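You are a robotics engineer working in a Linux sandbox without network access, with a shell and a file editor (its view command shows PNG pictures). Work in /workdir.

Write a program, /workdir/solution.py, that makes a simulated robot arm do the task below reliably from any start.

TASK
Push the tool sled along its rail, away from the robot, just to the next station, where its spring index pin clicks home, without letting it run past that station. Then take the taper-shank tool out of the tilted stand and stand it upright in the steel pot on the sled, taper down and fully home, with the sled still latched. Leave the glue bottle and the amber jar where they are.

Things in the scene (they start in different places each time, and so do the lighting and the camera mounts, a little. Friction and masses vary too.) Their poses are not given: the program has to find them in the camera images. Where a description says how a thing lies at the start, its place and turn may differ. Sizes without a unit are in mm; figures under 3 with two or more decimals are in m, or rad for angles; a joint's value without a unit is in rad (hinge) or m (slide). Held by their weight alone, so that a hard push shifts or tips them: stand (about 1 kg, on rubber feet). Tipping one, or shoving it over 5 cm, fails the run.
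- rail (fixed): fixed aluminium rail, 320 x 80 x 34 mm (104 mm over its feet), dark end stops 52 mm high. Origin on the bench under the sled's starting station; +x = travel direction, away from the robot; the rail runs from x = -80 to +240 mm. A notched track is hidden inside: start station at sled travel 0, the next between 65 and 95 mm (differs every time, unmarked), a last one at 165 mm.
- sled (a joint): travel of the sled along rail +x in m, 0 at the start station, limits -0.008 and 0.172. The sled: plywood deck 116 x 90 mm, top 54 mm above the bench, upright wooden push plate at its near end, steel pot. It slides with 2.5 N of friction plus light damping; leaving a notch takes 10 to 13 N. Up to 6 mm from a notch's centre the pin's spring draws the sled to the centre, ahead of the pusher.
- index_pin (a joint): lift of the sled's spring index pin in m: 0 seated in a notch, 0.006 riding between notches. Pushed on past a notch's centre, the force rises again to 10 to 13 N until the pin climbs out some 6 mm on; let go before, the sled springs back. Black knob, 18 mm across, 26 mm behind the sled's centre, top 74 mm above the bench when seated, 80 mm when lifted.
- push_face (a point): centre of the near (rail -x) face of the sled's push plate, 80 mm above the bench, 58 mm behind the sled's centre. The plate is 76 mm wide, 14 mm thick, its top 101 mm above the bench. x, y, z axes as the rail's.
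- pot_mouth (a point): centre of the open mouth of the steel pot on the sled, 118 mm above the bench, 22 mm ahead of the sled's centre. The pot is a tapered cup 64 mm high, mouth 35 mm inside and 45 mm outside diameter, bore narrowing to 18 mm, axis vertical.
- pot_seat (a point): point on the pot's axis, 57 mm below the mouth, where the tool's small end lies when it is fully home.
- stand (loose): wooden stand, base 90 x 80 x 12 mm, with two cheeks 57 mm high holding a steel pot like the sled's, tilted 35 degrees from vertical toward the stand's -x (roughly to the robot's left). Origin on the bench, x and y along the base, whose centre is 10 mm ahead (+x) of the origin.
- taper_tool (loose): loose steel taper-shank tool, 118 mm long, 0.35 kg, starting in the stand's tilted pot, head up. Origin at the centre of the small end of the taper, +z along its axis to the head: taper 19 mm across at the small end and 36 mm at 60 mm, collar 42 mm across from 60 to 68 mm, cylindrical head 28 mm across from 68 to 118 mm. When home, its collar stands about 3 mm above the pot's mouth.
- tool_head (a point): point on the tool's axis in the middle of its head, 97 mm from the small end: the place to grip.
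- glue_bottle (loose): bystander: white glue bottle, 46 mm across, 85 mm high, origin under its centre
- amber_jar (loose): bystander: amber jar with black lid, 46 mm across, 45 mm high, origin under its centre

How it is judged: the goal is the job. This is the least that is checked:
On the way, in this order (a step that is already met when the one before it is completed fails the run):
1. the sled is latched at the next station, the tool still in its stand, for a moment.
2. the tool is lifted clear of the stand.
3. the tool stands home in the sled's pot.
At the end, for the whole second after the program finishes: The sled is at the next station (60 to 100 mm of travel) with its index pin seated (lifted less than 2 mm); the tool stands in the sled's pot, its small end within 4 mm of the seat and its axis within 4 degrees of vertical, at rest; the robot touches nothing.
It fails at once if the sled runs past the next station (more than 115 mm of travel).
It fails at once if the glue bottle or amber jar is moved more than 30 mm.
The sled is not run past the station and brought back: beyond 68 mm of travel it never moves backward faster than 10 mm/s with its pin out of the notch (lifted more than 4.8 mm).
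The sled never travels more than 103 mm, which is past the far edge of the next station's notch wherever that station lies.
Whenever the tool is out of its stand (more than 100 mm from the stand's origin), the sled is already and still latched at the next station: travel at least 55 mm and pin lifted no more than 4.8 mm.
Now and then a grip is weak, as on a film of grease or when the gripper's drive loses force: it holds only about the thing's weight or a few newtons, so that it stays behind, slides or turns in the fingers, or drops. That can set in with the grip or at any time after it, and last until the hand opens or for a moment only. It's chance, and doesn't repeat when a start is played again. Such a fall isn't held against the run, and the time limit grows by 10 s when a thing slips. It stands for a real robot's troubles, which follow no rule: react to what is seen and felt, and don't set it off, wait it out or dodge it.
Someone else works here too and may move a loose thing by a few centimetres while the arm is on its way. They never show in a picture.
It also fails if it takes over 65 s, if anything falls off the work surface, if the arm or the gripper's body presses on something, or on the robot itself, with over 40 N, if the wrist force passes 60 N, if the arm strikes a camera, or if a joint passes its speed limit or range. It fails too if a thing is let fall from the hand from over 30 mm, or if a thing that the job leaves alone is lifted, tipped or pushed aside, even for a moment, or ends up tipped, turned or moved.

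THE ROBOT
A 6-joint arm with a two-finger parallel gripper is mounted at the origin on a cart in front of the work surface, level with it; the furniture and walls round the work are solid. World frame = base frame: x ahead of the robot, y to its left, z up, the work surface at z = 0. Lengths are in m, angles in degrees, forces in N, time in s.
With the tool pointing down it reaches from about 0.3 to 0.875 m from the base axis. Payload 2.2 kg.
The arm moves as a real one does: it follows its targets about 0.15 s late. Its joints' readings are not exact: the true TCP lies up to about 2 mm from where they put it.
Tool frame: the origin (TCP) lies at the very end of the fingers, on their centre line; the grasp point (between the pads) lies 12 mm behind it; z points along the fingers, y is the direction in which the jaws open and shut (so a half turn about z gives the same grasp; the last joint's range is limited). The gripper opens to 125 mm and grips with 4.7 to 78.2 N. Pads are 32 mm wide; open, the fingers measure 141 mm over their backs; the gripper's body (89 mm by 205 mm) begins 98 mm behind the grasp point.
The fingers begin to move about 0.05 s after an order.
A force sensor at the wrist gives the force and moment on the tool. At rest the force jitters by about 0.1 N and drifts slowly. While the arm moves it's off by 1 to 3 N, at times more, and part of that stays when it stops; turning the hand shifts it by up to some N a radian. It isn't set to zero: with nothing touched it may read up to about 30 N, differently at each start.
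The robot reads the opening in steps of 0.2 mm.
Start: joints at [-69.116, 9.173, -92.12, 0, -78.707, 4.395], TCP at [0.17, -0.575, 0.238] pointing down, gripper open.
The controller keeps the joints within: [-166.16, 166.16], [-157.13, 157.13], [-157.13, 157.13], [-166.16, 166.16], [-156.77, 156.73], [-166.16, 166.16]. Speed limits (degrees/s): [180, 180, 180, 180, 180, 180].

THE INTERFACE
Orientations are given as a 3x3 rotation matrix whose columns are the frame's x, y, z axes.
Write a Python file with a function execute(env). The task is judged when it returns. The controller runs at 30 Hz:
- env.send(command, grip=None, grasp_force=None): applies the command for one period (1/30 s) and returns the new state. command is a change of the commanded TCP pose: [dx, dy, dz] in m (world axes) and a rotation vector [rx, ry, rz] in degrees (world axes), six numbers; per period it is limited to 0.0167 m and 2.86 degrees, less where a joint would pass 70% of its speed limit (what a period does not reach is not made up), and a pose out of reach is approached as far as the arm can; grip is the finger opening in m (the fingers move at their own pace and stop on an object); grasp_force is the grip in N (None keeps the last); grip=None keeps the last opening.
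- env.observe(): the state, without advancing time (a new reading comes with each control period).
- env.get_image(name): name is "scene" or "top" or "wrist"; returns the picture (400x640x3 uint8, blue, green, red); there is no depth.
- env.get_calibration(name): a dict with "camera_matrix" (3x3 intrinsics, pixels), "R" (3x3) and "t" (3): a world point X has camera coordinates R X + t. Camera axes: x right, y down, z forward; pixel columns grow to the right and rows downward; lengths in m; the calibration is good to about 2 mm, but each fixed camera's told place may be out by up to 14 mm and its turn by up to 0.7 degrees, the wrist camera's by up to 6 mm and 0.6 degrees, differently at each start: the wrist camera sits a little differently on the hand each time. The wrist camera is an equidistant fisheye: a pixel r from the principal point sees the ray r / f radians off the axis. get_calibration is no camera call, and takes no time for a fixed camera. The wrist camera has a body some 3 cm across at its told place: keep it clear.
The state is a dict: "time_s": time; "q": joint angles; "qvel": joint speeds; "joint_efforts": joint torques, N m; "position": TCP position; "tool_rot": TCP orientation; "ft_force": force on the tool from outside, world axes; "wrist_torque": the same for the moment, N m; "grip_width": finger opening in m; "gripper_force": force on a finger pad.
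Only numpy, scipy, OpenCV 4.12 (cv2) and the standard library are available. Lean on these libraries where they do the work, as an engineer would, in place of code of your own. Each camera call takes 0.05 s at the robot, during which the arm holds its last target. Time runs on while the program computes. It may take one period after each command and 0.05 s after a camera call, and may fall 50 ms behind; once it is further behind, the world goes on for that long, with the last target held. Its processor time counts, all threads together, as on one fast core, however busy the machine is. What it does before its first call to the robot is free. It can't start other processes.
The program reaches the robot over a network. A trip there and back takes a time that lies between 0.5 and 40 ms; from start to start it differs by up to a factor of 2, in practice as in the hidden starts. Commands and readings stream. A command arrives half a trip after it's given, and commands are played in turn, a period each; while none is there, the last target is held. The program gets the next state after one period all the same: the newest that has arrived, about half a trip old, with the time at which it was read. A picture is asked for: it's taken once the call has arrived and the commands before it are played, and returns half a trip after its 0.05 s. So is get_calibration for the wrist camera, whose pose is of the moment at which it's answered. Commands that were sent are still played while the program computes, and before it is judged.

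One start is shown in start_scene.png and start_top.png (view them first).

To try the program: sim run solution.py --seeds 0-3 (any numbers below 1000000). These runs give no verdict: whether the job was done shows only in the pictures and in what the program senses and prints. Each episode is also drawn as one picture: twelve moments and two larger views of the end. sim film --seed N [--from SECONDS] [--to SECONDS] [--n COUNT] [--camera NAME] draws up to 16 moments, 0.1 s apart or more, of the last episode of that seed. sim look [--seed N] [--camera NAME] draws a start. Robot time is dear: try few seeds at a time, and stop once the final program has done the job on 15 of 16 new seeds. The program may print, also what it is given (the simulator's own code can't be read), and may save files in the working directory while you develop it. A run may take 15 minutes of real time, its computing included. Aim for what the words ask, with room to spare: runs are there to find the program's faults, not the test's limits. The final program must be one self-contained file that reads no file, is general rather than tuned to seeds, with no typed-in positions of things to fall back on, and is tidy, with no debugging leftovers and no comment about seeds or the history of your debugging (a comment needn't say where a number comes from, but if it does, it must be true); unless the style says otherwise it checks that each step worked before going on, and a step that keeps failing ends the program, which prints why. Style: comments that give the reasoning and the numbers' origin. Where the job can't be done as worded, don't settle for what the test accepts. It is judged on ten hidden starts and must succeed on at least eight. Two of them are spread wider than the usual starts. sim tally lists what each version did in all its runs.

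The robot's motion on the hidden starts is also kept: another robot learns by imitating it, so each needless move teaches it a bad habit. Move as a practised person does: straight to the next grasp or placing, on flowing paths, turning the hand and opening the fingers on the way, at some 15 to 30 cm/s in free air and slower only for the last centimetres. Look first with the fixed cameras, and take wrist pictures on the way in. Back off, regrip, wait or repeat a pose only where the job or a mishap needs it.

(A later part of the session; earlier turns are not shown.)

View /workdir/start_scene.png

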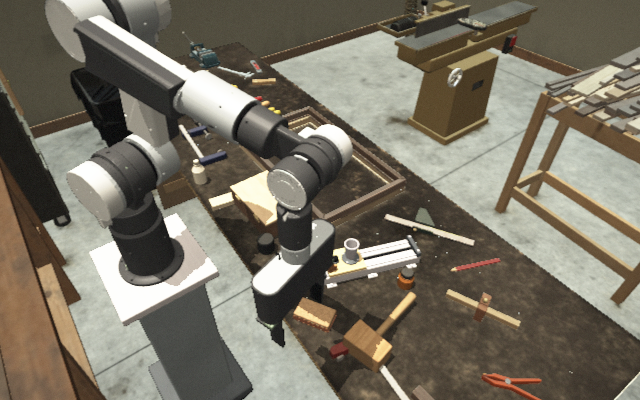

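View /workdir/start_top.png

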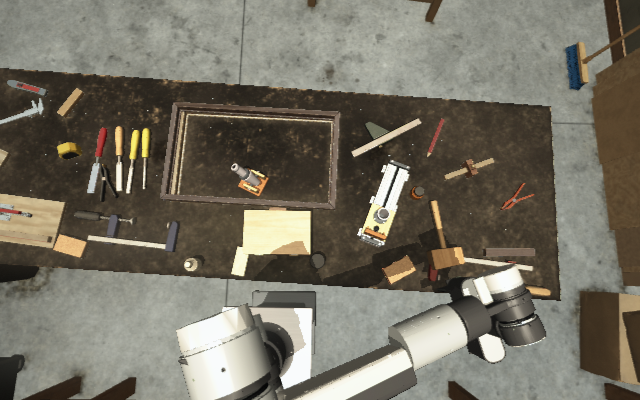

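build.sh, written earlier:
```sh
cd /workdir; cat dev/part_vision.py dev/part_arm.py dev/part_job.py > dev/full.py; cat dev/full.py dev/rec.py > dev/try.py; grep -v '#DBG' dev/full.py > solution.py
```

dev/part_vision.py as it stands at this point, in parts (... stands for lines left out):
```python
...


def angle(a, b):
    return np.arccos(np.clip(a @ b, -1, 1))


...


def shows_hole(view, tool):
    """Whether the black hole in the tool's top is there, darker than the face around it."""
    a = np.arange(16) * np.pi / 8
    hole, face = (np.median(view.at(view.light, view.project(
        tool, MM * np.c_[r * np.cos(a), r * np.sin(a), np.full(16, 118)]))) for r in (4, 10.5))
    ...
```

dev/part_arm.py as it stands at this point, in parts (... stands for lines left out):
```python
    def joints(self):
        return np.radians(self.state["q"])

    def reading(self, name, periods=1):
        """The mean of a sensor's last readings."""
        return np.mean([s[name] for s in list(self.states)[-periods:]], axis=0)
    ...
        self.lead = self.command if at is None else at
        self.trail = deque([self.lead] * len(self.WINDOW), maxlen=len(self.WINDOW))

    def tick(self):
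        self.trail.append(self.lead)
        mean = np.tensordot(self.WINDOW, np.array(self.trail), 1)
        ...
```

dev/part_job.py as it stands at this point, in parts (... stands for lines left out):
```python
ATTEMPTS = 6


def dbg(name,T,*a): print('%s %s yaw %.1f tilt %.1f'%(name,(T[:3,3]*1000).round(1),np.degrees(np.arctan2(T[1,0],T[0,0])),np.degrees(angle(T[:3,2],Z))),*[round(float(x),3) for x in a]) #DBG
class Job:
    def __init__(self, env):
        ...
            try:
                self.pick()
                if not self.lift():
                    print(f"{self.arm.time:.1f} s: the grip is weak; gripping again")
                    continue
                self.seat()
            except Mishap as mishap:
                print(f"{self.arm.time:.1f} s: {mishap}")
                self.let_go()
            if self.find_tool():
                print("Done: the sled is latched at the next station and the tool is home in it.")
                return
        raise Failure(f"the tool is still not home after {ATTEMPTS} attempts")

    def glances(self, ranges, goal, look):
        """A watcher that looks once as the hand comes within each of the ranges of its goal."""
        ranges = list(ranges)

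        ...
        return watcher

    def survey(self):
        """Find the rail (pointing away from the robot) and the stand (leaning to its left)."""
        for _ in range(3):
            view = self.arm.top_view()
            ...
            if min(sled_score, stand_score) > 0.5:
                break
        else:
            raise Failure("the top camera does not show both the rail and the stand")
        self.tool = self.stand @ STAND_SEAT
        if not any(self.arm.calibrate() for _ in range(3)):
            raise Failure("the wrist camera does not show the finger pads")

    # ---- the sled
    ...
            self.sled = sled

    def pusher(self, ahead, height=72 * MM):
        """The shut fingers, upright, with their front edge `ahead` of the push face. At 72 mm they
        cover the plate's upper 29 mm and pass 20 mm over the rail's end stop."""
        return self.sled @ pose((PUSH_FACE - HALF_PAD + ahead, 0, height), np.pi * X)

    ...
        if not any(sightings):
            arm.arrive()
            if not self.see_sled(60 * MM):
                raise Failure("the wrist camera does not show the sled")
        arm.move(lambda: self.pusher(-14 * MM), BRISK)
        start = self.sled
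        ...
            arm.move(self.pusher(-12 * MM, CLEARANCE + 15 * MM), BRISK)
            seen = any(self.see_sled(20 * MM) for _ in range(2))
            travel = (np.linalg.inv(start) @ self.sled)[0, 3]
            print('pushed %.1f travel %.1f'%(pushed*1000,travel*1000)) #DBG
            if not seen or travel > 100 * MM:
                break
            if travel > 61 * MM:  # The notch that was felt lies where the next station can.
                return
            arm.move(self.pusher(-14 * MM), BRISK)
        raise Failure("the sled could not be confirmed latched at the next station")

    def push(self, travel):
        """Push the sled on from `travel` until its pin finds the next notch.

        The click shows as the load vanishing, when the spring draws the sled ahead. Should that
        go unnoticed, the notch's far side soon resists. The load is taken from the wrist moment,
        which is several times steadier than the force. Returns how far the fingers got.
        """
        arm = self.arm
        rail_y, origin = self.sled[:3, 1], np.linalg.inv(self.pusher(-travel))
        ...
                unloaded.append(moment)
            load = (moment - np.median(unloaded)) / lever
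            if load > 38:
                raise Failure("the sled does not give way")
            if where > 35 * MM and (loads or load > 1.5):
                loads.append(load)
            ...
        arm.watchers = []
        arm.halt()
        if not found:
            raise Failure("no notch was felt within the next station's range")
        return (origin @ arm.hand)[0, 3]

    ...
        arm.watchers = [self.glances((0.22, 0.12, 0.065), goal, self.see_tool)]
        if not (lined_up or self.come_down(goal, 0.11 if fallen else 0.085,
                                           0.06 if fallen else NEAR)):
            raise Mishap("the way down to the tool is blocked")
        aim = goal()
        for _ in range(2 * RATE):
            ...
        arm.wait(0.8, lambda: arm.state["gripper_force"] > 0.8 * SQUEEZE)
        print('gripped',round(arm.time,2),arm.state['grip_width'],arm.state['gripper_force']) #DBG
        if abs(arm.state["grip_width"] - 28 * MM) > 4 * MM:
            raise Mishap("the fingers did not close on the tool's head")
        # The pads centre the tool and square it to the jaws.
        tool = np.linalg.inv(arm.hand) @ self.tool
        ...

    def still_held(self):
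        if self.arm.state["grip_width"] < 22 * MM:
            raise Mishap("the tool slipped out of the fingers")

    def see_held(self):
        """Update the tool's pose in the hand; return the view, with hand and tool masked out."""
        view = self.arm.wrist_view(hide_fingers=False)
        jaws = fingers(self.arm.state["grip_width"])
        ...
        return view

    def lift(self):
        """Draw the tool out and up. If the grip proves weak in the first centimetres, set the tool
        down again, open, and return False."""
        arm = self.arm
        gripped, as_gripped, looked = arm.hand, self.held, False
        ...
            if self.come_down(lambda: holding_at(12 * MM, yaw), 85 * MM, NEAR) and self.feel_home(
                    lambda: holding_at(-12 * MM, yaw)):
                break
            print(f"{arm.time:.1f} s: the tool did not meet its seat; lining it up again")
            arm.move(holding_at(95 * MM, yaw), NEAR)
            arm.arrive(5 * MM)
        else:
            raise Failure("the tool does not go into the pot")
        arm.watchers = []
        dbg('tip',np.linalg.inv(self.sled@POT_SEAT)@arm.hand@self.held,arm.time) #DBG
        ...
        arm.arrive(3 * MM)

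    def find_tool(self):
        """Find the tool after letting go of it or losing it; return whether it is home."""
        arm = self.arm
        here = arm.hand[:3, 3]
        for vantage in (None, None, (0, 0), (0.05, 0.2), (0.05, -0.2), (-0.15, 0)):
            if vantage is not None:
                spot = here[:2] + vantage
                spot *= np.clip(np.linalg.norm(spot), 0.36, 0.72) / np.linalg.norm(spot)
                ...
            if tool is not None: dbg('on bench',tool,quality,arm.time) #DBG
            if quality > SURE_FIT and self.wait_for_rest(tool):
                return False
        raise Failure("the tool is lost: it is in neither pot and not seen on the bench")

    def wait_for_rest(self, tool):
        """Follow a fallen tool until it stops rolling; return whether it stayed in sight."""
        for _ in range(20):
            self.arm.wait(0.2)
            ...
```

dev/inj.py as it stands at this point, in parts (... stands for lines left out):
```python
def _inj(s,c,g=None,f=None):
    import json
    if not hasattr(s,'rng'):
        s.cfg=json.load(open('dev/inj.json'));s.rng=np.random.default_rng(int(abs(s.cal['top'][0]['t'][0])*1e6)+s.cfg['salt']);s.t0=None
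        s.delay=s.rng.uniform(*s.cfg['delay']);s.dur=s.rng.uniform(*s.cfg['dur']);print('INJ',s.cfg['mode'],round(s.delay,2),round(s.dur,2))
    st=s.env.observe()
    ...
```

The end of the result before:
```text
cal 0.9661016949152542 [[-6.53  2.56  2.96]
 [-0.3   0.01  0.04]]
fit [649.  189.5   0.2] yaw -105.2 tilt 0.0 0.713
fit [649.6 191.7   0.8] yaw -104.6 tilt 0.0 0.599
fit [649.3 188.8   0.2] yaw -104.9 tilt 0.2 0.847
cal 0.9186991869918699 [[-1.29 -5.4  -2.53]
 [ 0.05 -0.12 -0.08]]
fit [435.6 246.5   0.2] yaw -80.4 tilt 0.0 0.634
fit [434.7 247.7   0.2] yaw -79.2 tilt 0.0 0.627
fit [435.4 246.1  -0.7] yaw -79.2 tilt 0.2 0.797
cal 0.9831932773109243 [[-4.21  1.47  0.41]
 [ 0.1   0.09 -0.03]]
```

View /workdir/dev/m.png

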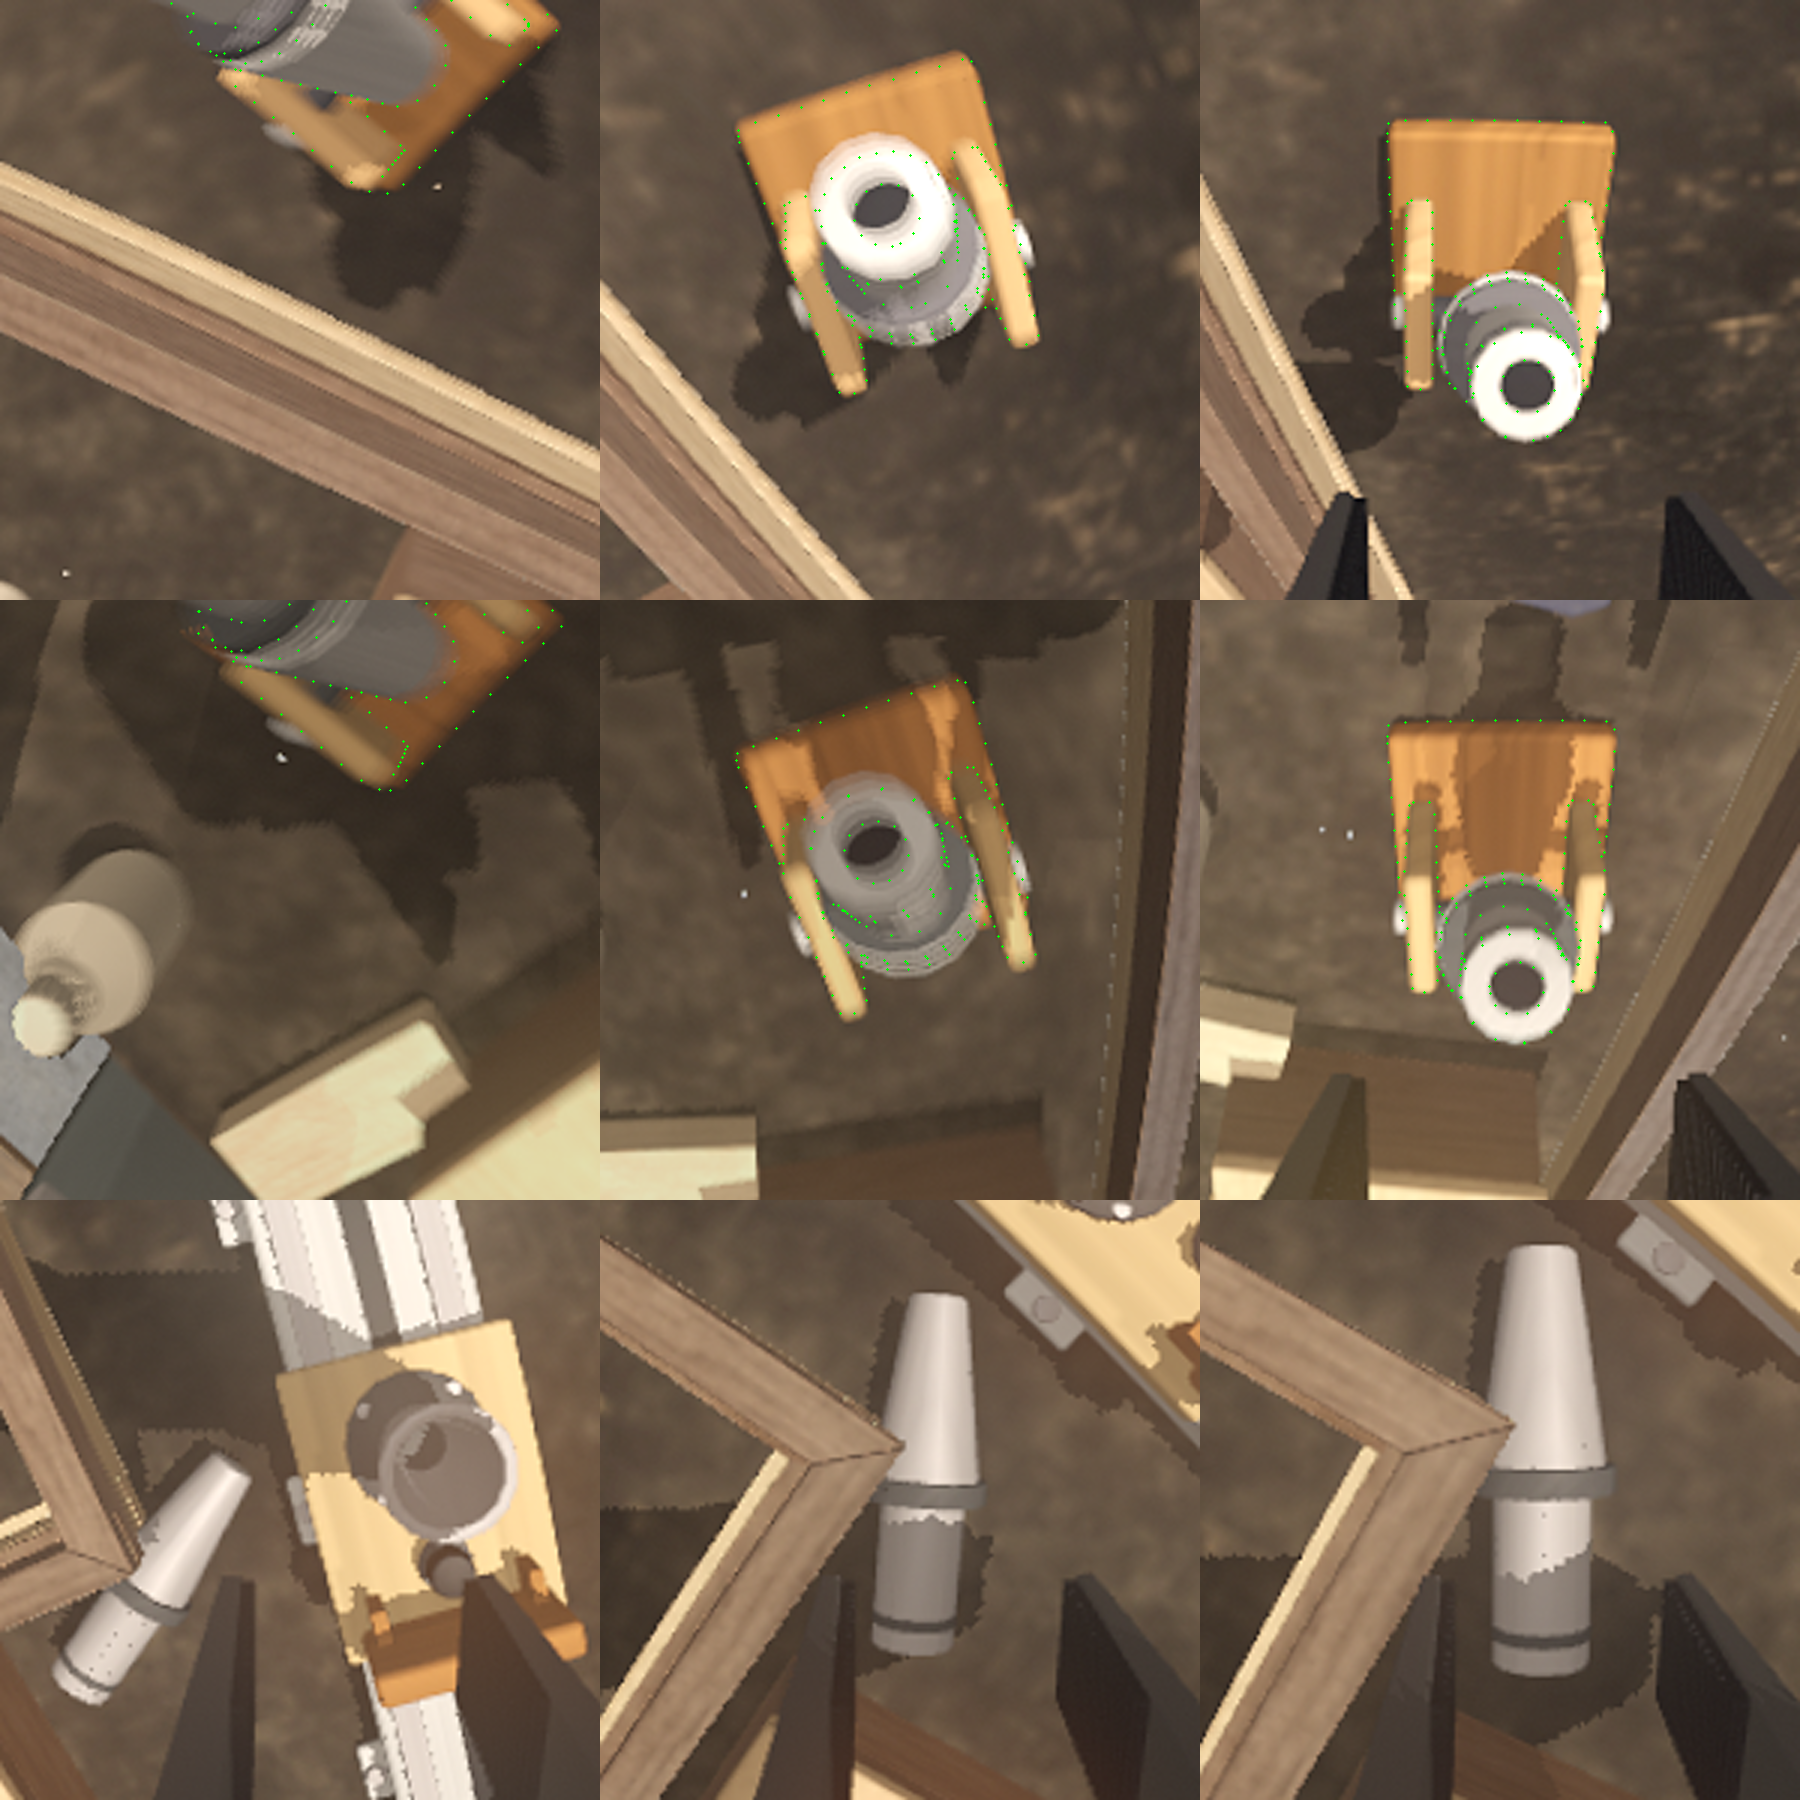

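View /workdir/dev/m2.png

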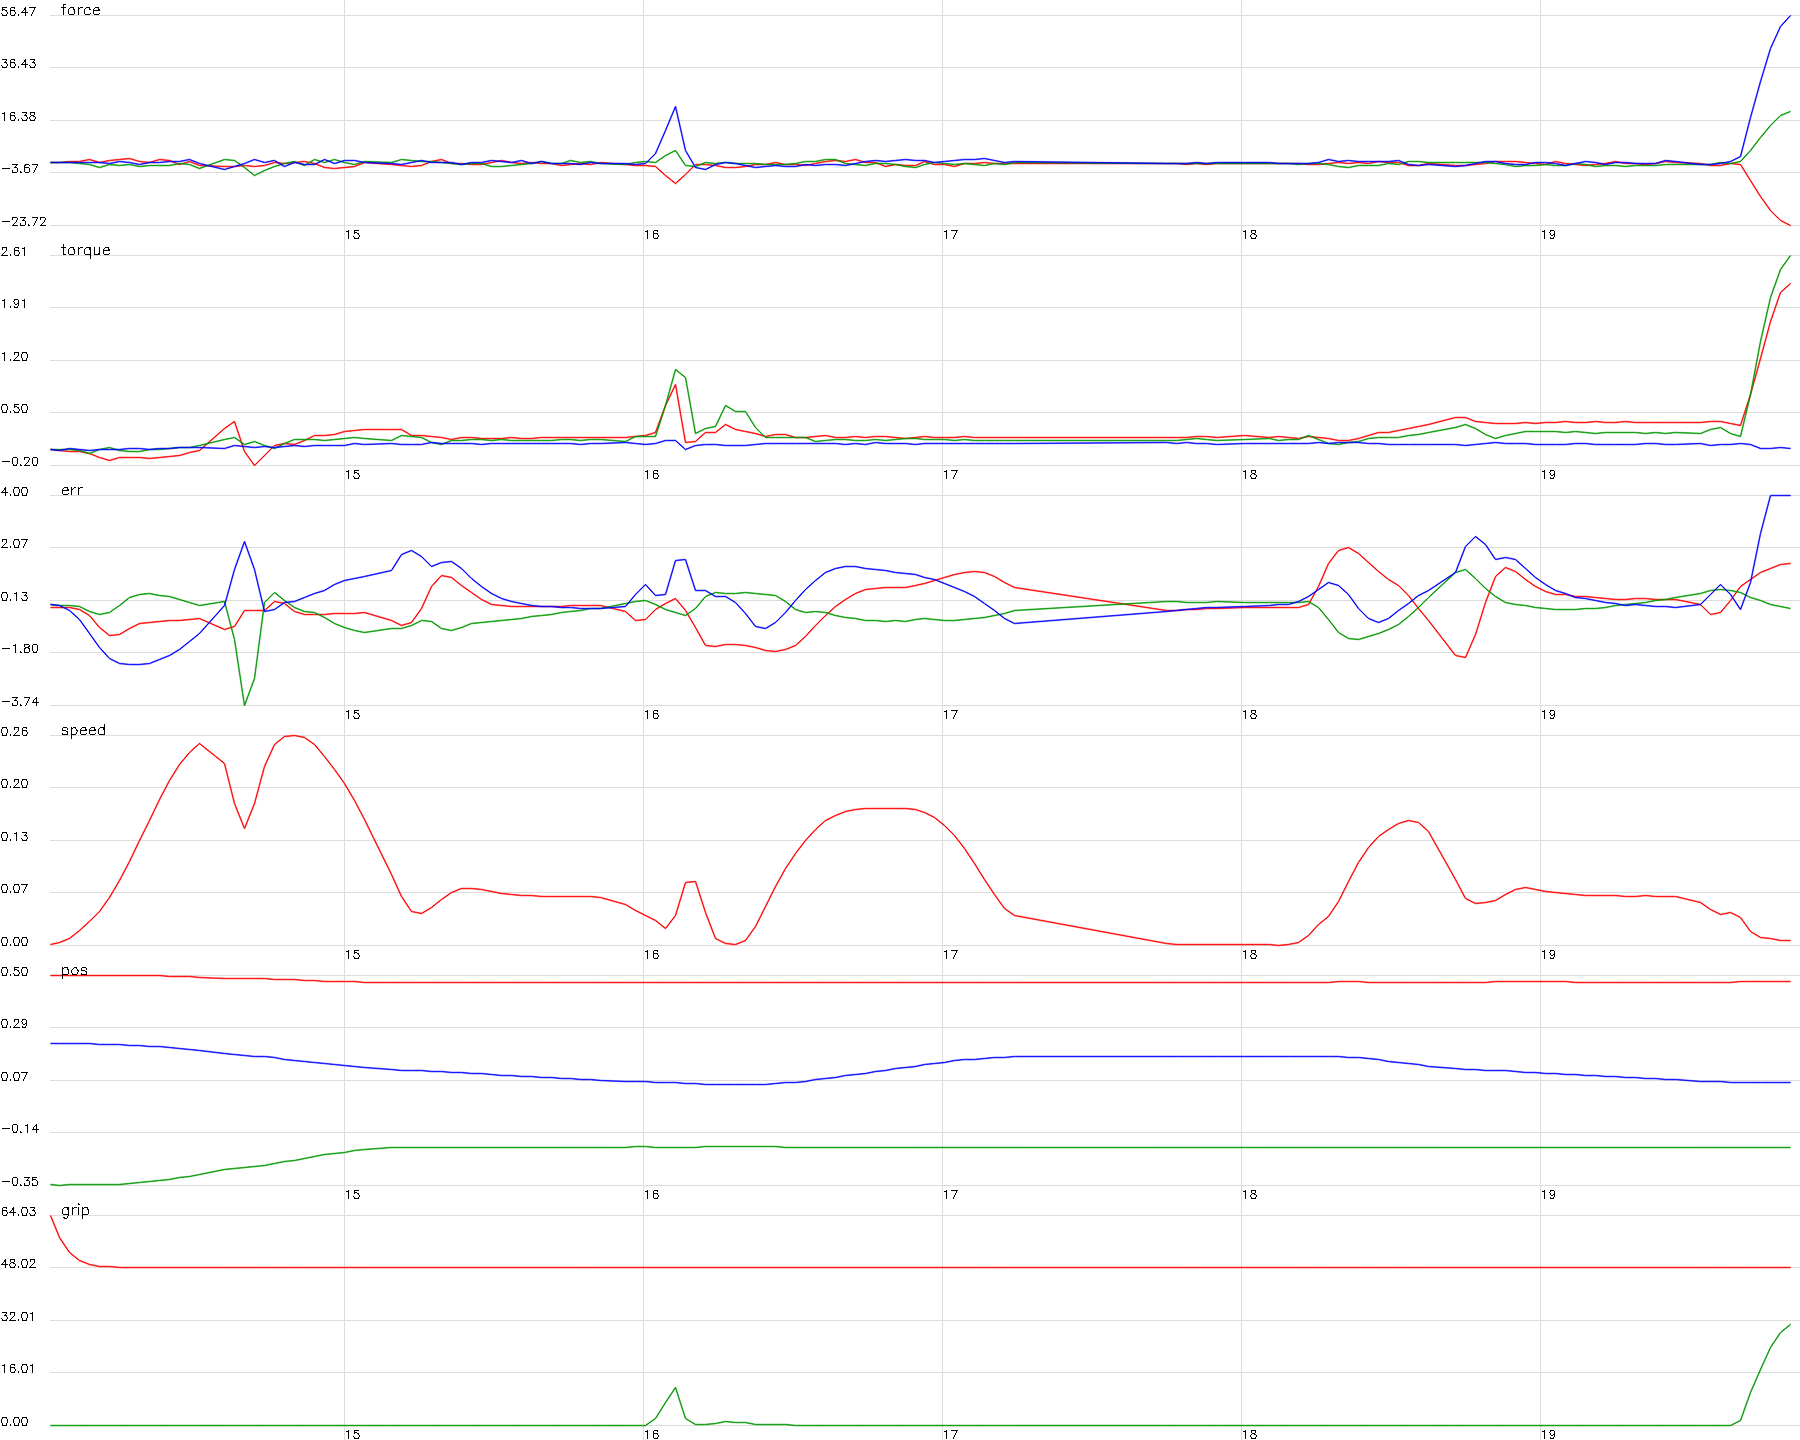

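```bash
cd /workdir; python3 - <<'E'
s=open('dev/part_vision.py').read()
s=s.replace('''    """Whether the black hole in the tool's top is there, darker than the face around it."""
''','''    """Whether the black hole in the tool's top is there, as far as this view can tell."""
    if angle(view.eye - apply(tool, TOOL_LENGTH * Z), tool[:3, 2]) > 65 * DEG:
        return True
''')
s=s.replace("return np.arccos(np.clip(a @ b, -1, 1))","return np.arccos(np.clip(unit(a) @ unit(b), -1, 1))")
open('dev/part_vision.py','w').write(s)
s=open('dev/part_arm.py').read()
s=s.replace('''    def tick(self):''','''    def recoil(self, direction):
        """Back off from a bump at once: the arm is stiff, and the command runs ahead of it."""
        self.watchers = []
        self.halt(shifted(self.hand, 6 * MM * direction))
        self.wait(0.2)

    def tick(self):''')
open('dev/part_arm.py','w').write(s)
E
cat > dev/part_job.py <<'E'


# ----------------------------------------------------------------------------------------- job

FAST, BRISK, NEAR, SLOW = 0.27, 0.17, 0.11, 0.025  # m/s
GRASP_POINT = 12 * MM  # behind the TCP
HALF_PAD = 16 * MM
OPEN = 70 * MM         # 21 mm to spare on either side of the tool's head
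SQUEEZE = 75           # N; near the gripper's most, as the steel head turns easily in the pads
CLEARANCE = 0.145      # height at which to pass over things; the sled's pot is 0.118 high
BUMP = 8               # N of sudden force; free motion gives 1 to 3
GOOD_FIT = 0.55        # share of an outline on edges that confirms a thing where it is expected
SURE_FIT = 0.7         # and that identifies the tool elsewhere; clutter reached 0.64 in trials
ATTEMPTS = 6
# Ways to grip a fallen tool, each tried if the one before is blocked: the place on the head, the
# opening (both mm), and a roll about the tool's axis (degrees) to lean away from a neighbour.
BENCH_GRIPS = ((93, 44, 0), (104, 36, 0), (104, 38, 25), (104, 38, -25))


def dbg(name,T,*a): print('%s %s yaw %.1f tilt %.1f'%(name,(T[:3,3]*1000).round(1),np.degrees(np.arctan2(T[1,0],T[0,0])),np.degrees(angle(T[:3,2],Z))),*[round(float(x),3) for x in a]) #DBG
class Job:
    def __init__(self, env):
        self.arm = Arm(env)
        self.sled = self.stand = self.tool = None  # poses in the world
        self.sled_model = SLED_AT_START
        self.place = "stand"  # where the tool is: "stand", "hand", "pot" or "bench"
        self.held = None      # its pose in the hand
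        self.views = []       # of it on the bench, since it came to rest
        self.blocked = 0      # failed grips on the bench

    def run(self):
        self.survey()
        self.index_sled()
        for _ in range(ATTEMPTS):
            try:
                self.pick()
                if not self.lift():
                    print(f"{self.arm.time:.1f} s: the grip is weak; gripping again")
                    continue
                self.seat()
            except Mishap as mishap:
                print(f"{self.arm.time:.1f} s: {mishap}")
                self.blocked += self.place == "bench"
            self.let_go()
            if self.find_tool():
                print("Done: the sled is latched at the next station and the tool is home in it.")
                return
        raise Failure(f"the tool is still not home after {ATTEMPTS} attempts")

    def survey(self):
        """Find the rail (pointing away from the robot) and the stand (leaning to its left)."""
        for _ in range(3):
            view = self.arm.top_view()
            self.sled, sled_score = find_from_above(
                view, SLED_AT_START, MM * np.array([-51, 0, 100]), range(-88, 60, 8))
            self.stand, stand_score = find_from_above(
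                view, LOADED_STAND, MM * np.array([10, 0, 12]), range(-180, 1, 12))
            dbg('top sled',self.sled,sled_score);dbg('top stand',self.stand,stand_score) #DBG
            if min(sled_score, stand_score) > 0.5:
                break
        else:
            raise Failure("the top camera does not show both the rail and the stand")
        self.tool = self.stand @ STAND_SEAT
        if not any(self.arm.calibrate() for _ in range(3)):
            raise Failure("the wrist camera does not show the finger pads")

    def glances(self, ranges, goal, look):
        """A watcher that looks once as the hand comes within each of the ranges of its goal."""
        ranges = list(ranges)

        def watcher():
            gap = distance(self.arm.hand, goal())
            if ranges and gap < max(ranges):
                ranges[:] = [r for r in ranges if r <= gap]
                look()
        return watcher

    def come_down(self, goal, up, above, safe, speed):
        """Lead to `above` over a goal, then down onto it against the direction `up`.

        If a picture moves the goal late, line up again first, at least `safe` over it. Returns
        whether the way was free.
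        """
        arm, height = self.arm, above

        def goal_moved():
            return distance(goal(), aim) > 7 * MM

        def bumped():
            return distance(arm.hand, aim) < 0.8 * above and arm.jolt() > BUMP

        for _ in range(4):
            arm.move(lambda: shifted(goal(), height * up), FAST)
            aim = goal()
            if not arm.move(goal, speed, lambda: goal_moved() or bumped()):
                return True
            if bumped():
                break
            if difference(goal(), arm.hand)[0] @ up < safe + 20 * MM:
                arm.halt()
            height = max(difference(goal(), arm.lead)[0] @ up, safe)
        arm.recoil(up)
        return False

    # ---- the sled

    def see_sled(self, radius):
        sled, quality = track(self.arm.wrist_view(), self.sled_model, self.sled, radius)
        dbg('sled',sled,quality,self.arm.time) #DBG
        if quality > GOOD_FIT:
            self.sled = sled
        return quality > GOOD_FIT

    def trim_sled(self, view):
        """The latched sled stays put; only the robot's own error of up to 2 mm changes."""
        sled, quality = fit([view], self.sled_model, self.sled, (1, 1, 0.7, 0.1, 0.1, 0.3), (3, 2))
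        dbg('sled trim',sled,quality,self.arm.time) #DBG
        if quality > GOOD_FIT:
            self.sled = sled

    def pusher(self, ahead, height=72 * MM):
        """The shut fingers, upright, with their front edge `ahead` of the push face. At 72 mm they
        cover the plate's upper 29 mm and pass 20 mm over the rail's end stop."""
        return self.sled @ pose((PUSH_FACE - HALF_PAD + ahead, 0, height), np.pi * X)

    def index_sled(self):
        arm = self.arm
        arm.opening = 0
        sightings = []
        arm.watchers = [self.glances((0.2, 0.1), lambda: self.pusher(0),
                                     lambda: sightings.append(self.see_sled(50 * MM)))]
        arm.move(lambda: self.pusher(-40 * MM, 0.13), FAST)
        if not any(sightings):  # The top camera alone may be 3 cm out: too much to go down on.
            arm.arrive()
            if not self.see_sled(70 * MM):
                raise Failure("the wrist camera does not show the sled")
        travel = 0
        for _ in range(3):
            arm.move(lambda: self.pusher(-14 * MM), BRISK)
            pushed = self.push(travel)
            start = self.sled @ pose(-travel * X)
            self.sled, self.sled_model = start @ pose(pushed * X), sled_on_rail(pushed)
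            # Off the plate and up, which is also the way to the stand; look while leaving.
            arm.move(self.pusher(-12 * MM, 0.095), NEAR)
            arm.move(self.pusher(-12 * MM, CLEARANCE + 15 * MM), BRISK)
            seen = any(self.see_sled(20 * MM) for _ in range(3))
            travel = (np.linalg.inv(start) @ self.sled)[0, 3]
            print('pushed %.1f travel %.1f'%(pushed*1000,travel*1000)) #DBG
            if not seen or travel > 100 * MM:
                break
            if travel > 61 * MM:  # The notch that was felt lies where the next station can.
                return
        raise Failure("the sled could not be confirmed latched at the next station")

    def push(self, travel):
        """Push the sled on from `travel` until its pin finds the next notch.

        The click shows as the load vanishing, when the spring draws the sled ahead. Should that
        go unnoticed, the notch's far side soon resists. The load is taken from the wrist moment,
        which is several times steadier than the force. Returns how far the fingers got.
        """
        arm = self.arm
        rail_y, origin = self.sled[:3, 1], np.linalg.inv(self.pusher(-travel))
        lever = 0.25  # m; the moment per newton of push, as measured
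        unloaded, loads = deque(maxlen=4), []

        def felt_notch():
            where, moment = (origin @ arm.hand)[0, 3], arm.state["wrist_torque"] @ rail_y
            if where < travel - 4 * MM or not unloaded:
                unloaded.append(moment)
            load = (moment - np.median(unloaded)) / lever
            if load > 38:
                arm.recoil(-self.sled[:3, 0])
                raise Failure("the sled does not give way")
            if where > 35 * MM and (loads or load > 1.5):
                loads.append(load)
            if where < 52 * MM or not loads:
                return False
            sliding = np.median(loads[-30:])
            clicked = len(loads) > 6 and load < 0.4 * sliding
            if clicked or load > min(sliding, 6) + 4: print('click',clicked,np.round(loads[-8:],1)) #DBG
            return clicked or load > min(sliding, 6) + 4

        def lead(to, speed, height=76 * MM):
            return arm.move(self.pusher(to - travel, height), speed, felt_notch)

        # The arm dips as it bends under the load; rising 4 mm keeps it from bearing on the sled.
        # The click comes from 59 mm on. At SLOW, the arm's 0.15 s lag is then under 4 mm.
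        found = travel < 30 * MM and (lead(travel, 0.05, 72 * MM) or lead(travel + 16 * MM, 0.04)
                                      or lead(52 * MM, 0.07))
        found = found or lead(101 * MM, SLOW) or arm.wait(0.6, felt_notch)
        arm.watchers = []
        arm.halt()
        if not found:
            raise Failure("no notch was felt within the next station's range")
        return (origin @ arm.hand)[0, 3]

    # ---- picking the tool up

    def see_tool(self):
        """Update the pose of the tool, which someone may have moved; return whether it was seen."""
        view = self.arm.wrist_view()
        if self.place == "stand":
            stand, quality = track(view, LOADED_STAND, self.stand, 16 * MM)
            if quality < 0.75:
                stand, quality = best([(stand, quality), track(
                    view, LOADED_STAND, self.stand, 72 * MM, range(-24, 25, 8))])
            dbg('stand',stand,quality,self.arm.time) #DBG
            if quality > 0.45:  # A picture blurred by speed still beats the top camera's.
                self.stand, self.tool = stand, stand @ STAND_SEAT
        elif self.place == "bench":
            tool, quality = track_fallen(view, self.tool, 32 * MM)
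            dbg('fallen',tool,quality,self.arm.time) #DBG
            if quality > SURE_FIT:
                # Several views fix its height and slope better than one, unless it has rolled on.
                self.views.append(view)
                joint, joint_quality = fit(self.views[-3:], TOOL, tool, LYING)
                self.tool = squared(joint) if joint_quality > 0.85 * quality else tool
        else:
            _, quality = find_in_pot(view, self.tool)
        return quality > GOOD_FIT

    def choose_grip(self):
        """The hand's pose in the tool's frame, and the opening to come with.

        The jaws shut level, so the hand may lean less than the tool does. In a pot it grips along
        the axis as far as reach allows; on the bench it stays near upright, over the clutter.
        """
        tilt = angle(self.tool[:3, 2], Z) / DEG
        spot, opening, leans, spins = pose(TOOL_HEAD * Z), OPEN, range(35, -1, -5), (0, 180)
        if self.place == "pot":
            leans, spins = (tilt,), range(0, 360, 30)
        elif self.place == "bench":
            along, width, roll = BENCH_GRIPS[self.blocked % len(BENCH_GRIPS)]
            spot, opening, leans = pose(along * MM * Z, roll * DEG * Z), width * MM, (15, 7, 0)
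        choices = [(lean, spin) for lean in leans for spin in spins]
        grips = [spot @ pose(turn=(180 + tilt - lean) * DEG * Y)
                 @ pose(GRASP_POINT * Z, spin * DEG * Z) for lean, spin in choices]
        hands = [self.tool @ grip for grip in grips]
        costs = effort(self.arm.joints, [[shifted(hand, 85 * MM * Z), hand, self.way_out(hand)[-1]]
                                         for hand in hands])
        costs += [0.04 * (leans[0] - lean) for lean, _ in choices]
        print('grip',choices[costs.argmin()],costs.min().round(2)) #DBG
        return grips[costs.argmin()], opening

    def way_out(self, hand):
        """Poses that draw the tool free, along its axis if in a pot, and raise it for the carry."""
        if self.place == "bench":
            draw = -30 * MM * hand[:3, 2]
        else:
            draw = (POT_DEPTH + 8 * MM) * self.tool[:3, 2]
        rise = max(CLEARANCE - self.tool[2, 3], 0.21 - hand[2, 3]) - draw[2]
        return [shifted(hand, draw), shifted(hand, draw + max(rise, 0) * Z)]

    def pick(self):
        arm = self.arm
        grip, arm.opening = self.choose_grip()
        arm.squeeze = SQUEEZE

        def goal():
            hand = self.tool @ grip
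            lowest = hand[2, 3] - np.abs(hand[2, :2]) @ (HALF_PAD, 25 * MM)
            return shifted(hand, max(3 * MM - lowest, 0) * Z)  # keep the fingertips off the bench

        def look():
            close = distance(arm.hand, goal()) < 0.07
            if not self.see_tool() and close and not self.see_tool():
                raise Mishap("the tool is no longer to be seen where it was")

        # The last look comes just before the fingertips reach the tool's top.
        arm.watchers = [self.glances((0.17, 0.11, 0.065), goal, look)]
        if self.place == "bench":  # slowly from the clutter's height on, as it may be in the way
            up, above, safe, speed = -goal()[:3, 2], 0.095, 0.08, 0.035
        else:
            up, above, safe, speed = Z, 0.085, 0.055, NEAR
        if distance(arm.hand, goal()) > 40 * MM and not self.come_down(goal, up, above, safe, speed):
            raise Mishap("the way down to the tool is blocked")
        aim = goal()
        for _ in range(2 * RATE):
            arm.move(goal, speed, lambda: distance(goal(), aim) > 15 * MM)
            if distance(goal(), aim) > 15 * MM or arm.jolt() > BUMP:
                arm.recoil(up)
                raise Mishap("the way down to the tool is blocked")
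            if distance(arm.hand, goal()) < 4 * MM and distance(arm.command, goal()) < 1 * MM:
                break
        arm.watchers = []
        arm.opening = 0
        arm.wait(0.6, lambda: arm.state["gripper_force"] > 0.8 * SQUEEZE)
        print('gripped',round(arm.time,2),arm.state['grip_width'],arm.state['gripper_force']) #DBG
        if abs(arm.state["grip_width"] - 28 * MM) > 4 * MM:
            raise Mishap("the fingers did not close on the tool's head")
        # The pads centre the tool and square it to the jaws.
        tool = np.linalg.inv(arm.hand) @ self.tool
        axis = unit(tool[:3, 2] * (1, 0, 1))
        self.held = frame(np.c_[np.cross(Y, axis), Y, axis], tool[:3, 3] * (1, 0, 1))

    # ---- carrying and seating it

    def still_held(self):
        if self.arm.state["grip_width"] < 22 * MM:
            self.place = "hand"
            raise Mishap("the tool slipped out of the fingers")

    def see_held(self):
        """Update the tool's pose in the hand; return the view, with hand and tool masked out."""
        view = self.arm.wrist_view(hide_fingers=False)
        jaws = fingers(self.arm.state["grip_width"])
        view.screen = Model(jaws, spacing=1), view.hand
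        tool, quality = find_in_hand(view, view.hand @ self.held)
        dbg('held',np.linalg.inv(view.hand)@tool,quality,self.arm.time,self.arm.state['gripper_force']) #DBG
        if quality > GOOD_FIT:
            self.held = np.linalg.inv(view.hand) @ tool
        view.cover(view.hand, jaws + placed(self.held, TAPER + HEAD))
        return view

    def lift(self):
        """Draw the tool out and up. If the grip proves weak in the first centimetres, set the tool
        down again, open, and return False."""
        arm = self.arm
        gripped, as_gripped, looked = arm.hand, self.held, False

        def slipping():
            nonlocal looked
            risen = distance(arm.hand, gripped)
            if not looked and risen > 12 * MM:
                looked = True
                self.see_held()
                return distance(as_gripped, self.held) > 7 * MM
            return risen < 25 * MM and arm.state["gripper_force"] < 0.7 * SQUEEZE

        arm.watchers = [self.still_held]
        drawn, raised = self.way_out(arm.lead)
        if not (arm.move(drawn, 0.14, slipping) or arm.move(raised, FAST, slipping)):
            self.place = "hand"
            return True
        arm.halt()
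        arm.wait(0.2)
        back = difference(arm.hand, gripped)[0]
        if back[2] < -4 * MM:
            self.see_held()
            height = ((arm.hand @ self.held - self.tool) @ (0, 0, TOOL_HEAD, 1))[2]
            if height > 4 * MM:
                arm.move(shifted(arm.lead, min(height / -back[2], 1) * back), 0.05)
                arm.arrive(3 * MM)
        self.open()
        return False

    def seat(self):
        arm = self.arm

        def holding(height, yaw):
            """The hand's pose that has the tool upright, `height` over its seat."""
            return self.sled @ POT_SEAT @ pose(height * Z, yaw * DEG * Z) @ np.linalg.inv(self.held)

        def look():
            view = self.see_held()
            if distance(view.hand, holding(0, yaw)) < 0.1:
                self.trim_sled(view)

        yaws = np.arange(0, 360, 20)
        costs = effort(arm.joints, [[arm.lead, holding(95 * MM, y), holding(0, y)] for y in yaws])
        yaw = yaws[costs.argmin()]
        print('yaw',yaw,costs.min().round(2)) #DBG
        for _ in range(3):
            # The last look comes with the tip still some 25 mm above the pot's mouth.
            arm.watchers = [self.still_held,
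                            self.glances((0.17, 0.085), lambda: holding(0, yaw), look)]
            if (self.come_down(lambda: holding(14 * MM, yaw), Z, 83 * MM, 63 * MM, NEAR)
                    and self.feel_home(lambda: holding(-12 * MM, yaw))):
                dbg('tip',np.linalg.inv(self.sled@POT_SEAT)@arm.hand@self.held,arm.time) #DBG
                self.place = "pot"
                return
            print(f"{arm.time:.1f} s: the tool did not meet its seat; lining it up again")
            arm.move(holding(95 * MM, yaw), NEAR)
            arm.arrive(5 * MM)
        raise Failure("the tool does not go into the pot")

    def feel_home(self, goal):
        """Lower the last centimetre until the pot takes the tool's weight; return whether it did.

        Sideways the arm is springy enough for the taper to centre it. Pressing harder would only
        wedge the tool; once let go, it settles by its own weight.
        """
        arm = self.arm
        carried = deque(maxlen=6)

        def height():
            return (arm.hand @ self.held)[2, 3] - (self.sled @ POT_SEAT)[2, 3]

        def landed():
            force = arm.state["ft_force"][2]
            if height() > 13 * MM or not carried:
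                carried.append(force)
                return arm.jolt() > BUMP
            return force - np.median(carried) > 4  # N: its 3.4 N weight, and a little

        felt = arm.move(goal, SLOW, landed) or arm.wait(0.6, landed)
        arm.halt(shifted(arm.command, (arm.hand[2, 3] - arm.command[2, 3]) * Z))
        if felt:
            return height() < 20 * MM
        self.see_held()  # A weak grip gives way instead of pressing.
        return abs(height()) < 5 * MM

    # ---- finding where it has ended up

    def open(self):
        arm = self.arm
        arm.watchers = []
        arm.halt()
        if arm.opening == 0:  # Close to the bench, neighbours may be in the way of the fingers.
            arm.opening = OPEN if arm.hand[2, 3] > 0.095 else 38 * MM
            arm.wait(0.3, lambda: arm.state["grip_width"] > 34 * MM)

    def let_go(self):
        """Stop, open, and rise to 35 mm over the top of a tool standing in the sled's pot."""
        arm = self.arm
        self.open()
        up = -arm.hand[:3, 2] if self.place == "bench" else Z
        if arm.lead[2, 3] < 0.215:
            arm.move(shifted(arm.lead, (0.215 - arm.lead[2, 3]) / up[2] * up), BRISK)
        arm.arrive(3 * MM)

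    def find_tool(self):
        """Find the tool after letting go of it or losing it; return whether it is home.

        Two looks from where the hand is give a falling tool time to land. Only then does the hand
        go to look from higher up, and from around that spot.
        """
        arm = self.arm
        here = arm.hand[:2, 3]
        for vantage in (None, None, (0, 0), (0.05, 0.2), (0.05, -0.2), (-0.15, 0), (0.2, 0)):
            if vantage is not None:
                spot = here + vantage
                spot *= np.clip(np.linalg.norm(spot), 0.36, 0.72) / np.linalg.norm(spot)
                arm.opening = 0.125
                arm.move(pose(np.r_[spot, 0.28], np.arctan2(spot[1], spot[0]) * Z)
                         @ pose(turn=np.pi * X), FAST)
                arm.arrive(3 * MM)
            view = arm.wrist_view()
            if distance(view.hand, self.sled) < 0.4:
                self.trim_sled(view)
                seat = self.sled @ POT_SEAT
                tool, quality = find_in_pot(view, seat)
                dbg('in pot',np.linalg.inv(seat)@tool,quality,arm.time) #DBG
                if quality > (GOOD_FIT if self.place == "pot" else SURE_FIT):
                    self.place, self.tool = "pot", tool
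                    return tool[2, 3] - seat[2, 3] < 3 * MM and angle(tool[:3, 2], Z) < 3 * DEG
            if distance(view.hand, self.stand) < 0.4:
                stand, _ = track(view, LOADED_STAND, self.stand, 72 * MM, range(-24, 25, 8))
                tool, quality = find_in_pot(view, stand @ STAND_SEAT)
                dbg('in stand',np.linalg.inv(stand@STAND_SEAT)@tool,quality,arm.time) #DBG
                if quality > SURE_FIT:
                    self.place, self.stand, self.tool = "stand", stand, tool
                    return False
            tool, quality = find_fallen(view, arm.hand[:3, 3], 0.32)
            if tool is not None: dbg('on bench',tool,quality,arm.time) #DBG
            if quality > SURE_FIT and self.wait_for_rest(tool, view):
                return False
        raise Failure("the tool is lost: it is in neither pot and not seen on the bench")

    def wait_for_rest(self, tool, view):
        """Follow a fallen tool until it stops rolling; return whether it stayed in sight."""
        for _ in range(20):
            self.arm.wait(0.15)
            before, view = tool, self.arm.wrist_view()
            tool, quality = track_fallen(view, before, 40 * MM)
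            dbg('  rest',tool,quality,self.arm.time) #DBG
            if quality < SURE_FIT:
                return False
            heads = [view.project(T, TOOL_HEAD * Z) for T in (before, tool)]
            if np.linalg.norm(heads[1] - heads[0]) < 1:
                break
        self.place, self.tool, self.views = "bench", tool, [view]
        return True


def execute(env):
    try:
        Job(env).run()
    except Failure as why:
        print("Stopped:", why)
E
python3 - <<'E'
s=open('/workdir/dev/part_arm.py').read()
i=s.index('    def reading(');j=s.index('    def jolt')
s=s[:i]+s[j:]
open('/workdir/dev/part_arm.py','w').write(s)
E
cat > dev/inj.py <<'E'

import json
_send=_Rec.send
def _inj(s,c,g=None,f=None):
    if not hasattr(s,'rng'):
        s.cfg=json.load(open('dev/inj.json'));s.rng=np.random.default_rng(int(abs(s.cal['top'][0]['t'][0])*1e6)+s.cfg['salt']);s.t0=None;s.over=False
        s.delay=s.rng.uniform(*s.cfg['delay']);s.dur=s.rng.uniform(*s.cfg['dur']);print('INJ',s.cfg['mode'],round(s.delay,2),round(s.dur,2))
    st=s.env.observe()
    if s.t0 is None and st['gripper_force']>50 and st['grip_width']>.02: s.t0=st['time_s']+s.delay
    if s.t0 is not None and g: s.over=True
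    on=s.t0 is not None and s.t0<st['time_s']<s.t0+s.dur and not s.over
    if on:
        if s.cfg['mode']=='drop': g=.031
        else: f=4.7
    st=_send(s,c,g,f)
    if on and s.cfg['mode']=='grease': st=dict(st,gripper_force=SQUEEZE)
    return st
_Rec.send=_inj
_see=Job.see_tool
def _moved(job):
    # a wrong belief just before a picture is, to the program, a stand that was moved
    cfg=json.load(open('dev/inj.json'));job.n=getattr(job,'n',0)+1;r=job.arm.env.rng
    if cfg.get('move') and not hasattr(job,'k'):
        job.k=int(r.integers(1,4));a=r.uniform(0,6.28);job.err=pose((.04*np.cos(a),.04*np.sin(a),0),r.uniform(-.25,.25)*Z);print('MOVE at look',job.k,job.err[:2,3])
    ok=_see(job)
    if cfg.get('move') and job.n<job.k:
        job.true=job.stand;job.stand=job.stand@job.err if job.n==1 or True else job.stand;job.tool=job.stand@STAND_SEAT
    return ok
Job.see_tool=_moved
E
sh dev/build.sh; echo '{"mode":"drop","delay":[0.9,3.6],"dur":[0.2,0.2],"salt":0}' > dev/inj.json
F="grep -v -e ^.....\[ -e ^....cal -e top.s -e ^....sled.\[ -e drawn -e click"
sim run dev/try_inject.py --seeds 14 | $F
echo '{"mode":"grease","delay":[0.0,0.1],"dur":[9,9],"salt":0,"move":1}' > dev/inj.json
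sim run dev/try_inject.py --seeds 16-18 | $F
```

```text
seed 14: ran (24.43 s, 0.66 s of it while the program computed)
  peaks (forces smoothed over 0.04 s; joint_speed as a share of its limit): {'wrist_N': 22.11, 'joint_speed': 0.55}
  printed:
    INJ drop 3.19 0.2
    pushed 79.6 travel 84.1
    grip (35, 0) 2.13
    stand [428.8 210.3   0.1] yaw -115.8 tilt 0.2 0.929 7.442
    stand [428.4 210.    0.2] yaw -115.7 tilt 0.1 0.834 7.725
    stand [427.9 210.5  -0.1] yaw -115.7 tilt 0.2 0.872 8.25
    gripped 9.15 0.026989 75.05733098834753
    held [-0.1  0.  85.5] yaw 180.0 tilt 179.9 0.858 9.7 75.0
    yaw 180 1.83
    held [-0.3  0.  85.5] yaw 180.0 tilt 179.9 0.938 12.125 74.999
    12.7 s: the tool slipped out of the fingers
    sled trim [ 474.7 -344.7   -0.1] yaw -11.1 tilt 0.0 0.809 12.942
    in pot [ 0.6 -0.1 -0.2] yaw -0.0 tilt 0.8 0.0 12.942
    on bench [ 489.  -294.1    4.2] yaw -71.7 tilt 78.5 0.945 12.942
      rest [ 511.9 -281.7   17.6] yaw -62.2 tilt 88.9 0.842 13.533
      rest [ 512.1 -281.9   18. ] yaw -62.1 tilt 88.6 0.842 13.725
    grip (7, 180) 2.51
    fallen [ 513.7 -281.6   38.9] yaw 119.6 tilt 107.9 0.681 14.575
    fallen [ 512.4 -282.8   21.4] yaw 117.6 tilt 90.1 0.833 14.9
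    fallen [ 512.9 -283.1   22.6] yaw 118.0 tilt 90.4 0.871 15.85
    gripped 17.78 0.027186 74.86884713172913
    held [91.1  0.6  2.7] yaw -180.0 tilt 98.5 0.88 18.3 74.83
    yaw 40 2.47
    held [91.1  0.7  2.6] yaw -180.0 tilt 98.5 0.901 18.758 74.828
    held [91.2  0.7  2.7] yaw -180.0 tilt 98.6 0.912 20.808 74.827
    sled trim [ 474.7 -344.9   -0.3] yaw -11.1 tilt 0.0 0.406 20.808
    tip [-0.5  1.3  2.6] yaw 40.2 tilt 0.2 22.042
    sled trim [ 473.8 -344.1   -0.6] yaw -11.1 tilt 0.0 0.43 23.133
    in pot [-0.7  0.6 -0.2] yaw 0.0 tilt 0.8 0.75 23.133
    Done: the sled is latched at the next station and the tool is home in it.
    data/run_19_671.pkl
1 run
seed 16: ran (17.36 s, 0.4 s of it while the program computed)
  peaks (forces smoothed over 0.04 s; joint_speed as a share of its limit): {'wrist_N': 22.5, 'joint_speed': 0.42}
  printed:
    INJ grease 0.01 9.0
    pushed 79.9 travel 83.8
    grip (35, 0) 2.11
    MOVE at look 3 [ 0.03 -0.03]
    stand [442.3 183.4  -0.3] yaw -80.5 tilt 0.1 0.77 7.417
    stand [442.1 184.1   0.4] yaw -80.2 tilt 0.1 0.888 7.633
    stand [441.9 183.8  -0. ] yaw -79.8 tilt 0.2 0.899 8.183
    gripped 9.55 0.026989 75.02300463616848
    held [ 0.4  0.1 85.4] yaw -180.0 tilt 179.9 0.825 10.108 4.699
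    yaw 200 2.0
    held [44.1  0.2 78.6] yaw -180.0 tilt 154.0 0.772 12.692 4.699
    held [38.9  0.  79.5] yaw 180.0 tilt 158.1 0.825 13.592 4.699
    sled trim [ 555.7 -396.     0.4] yaw -13.3 tilt 0.1 0.727 13.592
    tip [-0.6  0.2  1.1] yaw -160.0 tilt 0.1 14.975
    sled trim [ 555.6 -395.9    0.3] yaw -13.4 tilt 0.1 0.618 16.058
    in pot [-0.3 -0.   0.4] yaw 0.0 tilt 0.2 0.939 16.058
    Done: the sled is latched at the next station and the tool is home in it.
    data/run_20_125.pkl
seed 17: ran (19.85 s, 0.43 s of it while the program computed)
  peaks (forces smoothed over 0.04 s; joint_speed as a share of its limit): {'wrist_N': 22.47, 'joint_speed': 0.26}
  printed:
    INJ grease 0.08 9.0
    pushed 67.5 travel 71.4
    grip (35, 0) 2.03
    MOVE at look 1 [-0.03  0.02]
    stand [459.5 141.7   0.1] yaw -85.2 tilt 0.1 0.95 6.892
    stand [459.3 141.5   0.4] yaw -85.2 tilt 0.2 0.858 7.183
    stand [458.8 141.5   0.1] yaw -85.1 tilt 0.2 0.843 7.733
    gripped 8.63 0.026989 75.03593545407057
    held [ 0.8  0.2 96.5] yaw -180.0 tilt 179.4 0.892 9.192 4.691
    held [ 1.2  0.1 96.5] yaw -180.0 tilt 179.2 0.879 9.533 4.699
    10.5 s: the grip is weak; gripping again
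    grip (35, 0) 0.62
    stand [458.2 142.3   0. ] yaw -84.8 tilt 0.2 0.869 10.55
    gripped 11.32 0.026989 75.05469907075167
    11.9 s: the grip is weak; gripping again
    grip (35, 0) 0.64
    stand [458.1 142.5   0.2] yaw -84.7 tilt 0.2 0.903 12.008
    gripped 12.74 0.026989 75.056560523808
    held [-0.3  0.2 85.5] yaw -180.0 tilt 179.8 0.854 13.292 75.0
    yaw 200 1.87
    held [-0.3  0.3 85.4] yaw -180.0 tilt 179.8 0.923 15.575 74.999
    held [-0.3  0.4 85.4] yaw -180.0 tilt 179.7 0.825 16.233 75.0
    sled trim [ 532.4 -367.7    0.1] yaw -13.9 tilt 0.1 0.796 16.233
    tip [-0.1  0.4  1.2] yaw -160.0 tilt 0.0 17.433
    sled trim [ 532.1 -367.6    0.1] yaw -14.0 tilt 0.1 0.694 18.55
    in pot [-0.2 -0.2 -0. ] yaw 0.0 tilt 0.3 0.808 18.55
    Done: the sled is latched at the next station and the tool is home in it.
    data/run_21_657.pkl
seed 18: ran (20.53 s, 0.49 s of it while the program computed)
  peaks (forces smoothed over 0.04 s; joint_speed as a share of its limit): {'wrist_N': 23.36, 'joint_speed': 0.27}
  printed:
    INJ grease 0.05 9.0
    pushed 88.8 travel 93.5
    grip (35, 0) 2.11
    MOVE at look 2 [0.01 0.04]
    stand [632.8  70.1   0.5] yaw -100.7 tilt 0.1 0.783 7.8
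    stand [632.7  70.7  -0. ] yaw -100.4 tilt 0.2 0.848 8.183
    stand [631.8  69.5  -0. ] yaw -100.4 tilt 0.2 0.839 8.933
    gripped 9.8 0.026989 75.04948876798153
    held [ 0.8  0.1 99.9] yaw -180.0 tilt 179.4 0.861 10.392 4.689
    10.5 s: the tool slipped out of the fingers
    in stand [-0.   0.1 -0.6] yaw 0.0 tilt 0.1 0.798 11.675
    grip (35, 0) 0.5
    stand [632.1  69.4   0.1] yaw -100.5 tilt 0.1 0.851 11.758
    stand [632.1  70.   -0.4] yaw -100.6 tilt 0.2 0.857 12.483
    gripped 13.35 0.026989 75.04351548850536
    held [ 0.4  0.3 85.2] yaw -180.0 tilt 179.7 0.714 13.9 74.987
    yaw 240 1.64
    held [ 0.1  0.3 85.2] yaw -180.0 tilt 179.8 0.827 16.225 74.986
    held [-0.   0.2 85.2] yaw 180.0 tilt 179.9 0.808 16.908 74.987
    sled trim [ 528.5 -424.3    0.7] yaw -40.5 tilt 0.0 0.738 16.908
    tip [0.  0.  0.4] yaw -120.0 tilt 0.0 18.108
    sled trim [ 528.3 -424.1    0.7] yaw -40.5 tilt 0.0 0.645 19.233
    in pot [ 0.  -0.1  0.1] yaw 0.0 tilt 0.2 0.841 19.233
    Done: the sled is latched at the next station and the tool is home in it.
    data/run_22_962.pkl
3 run
```

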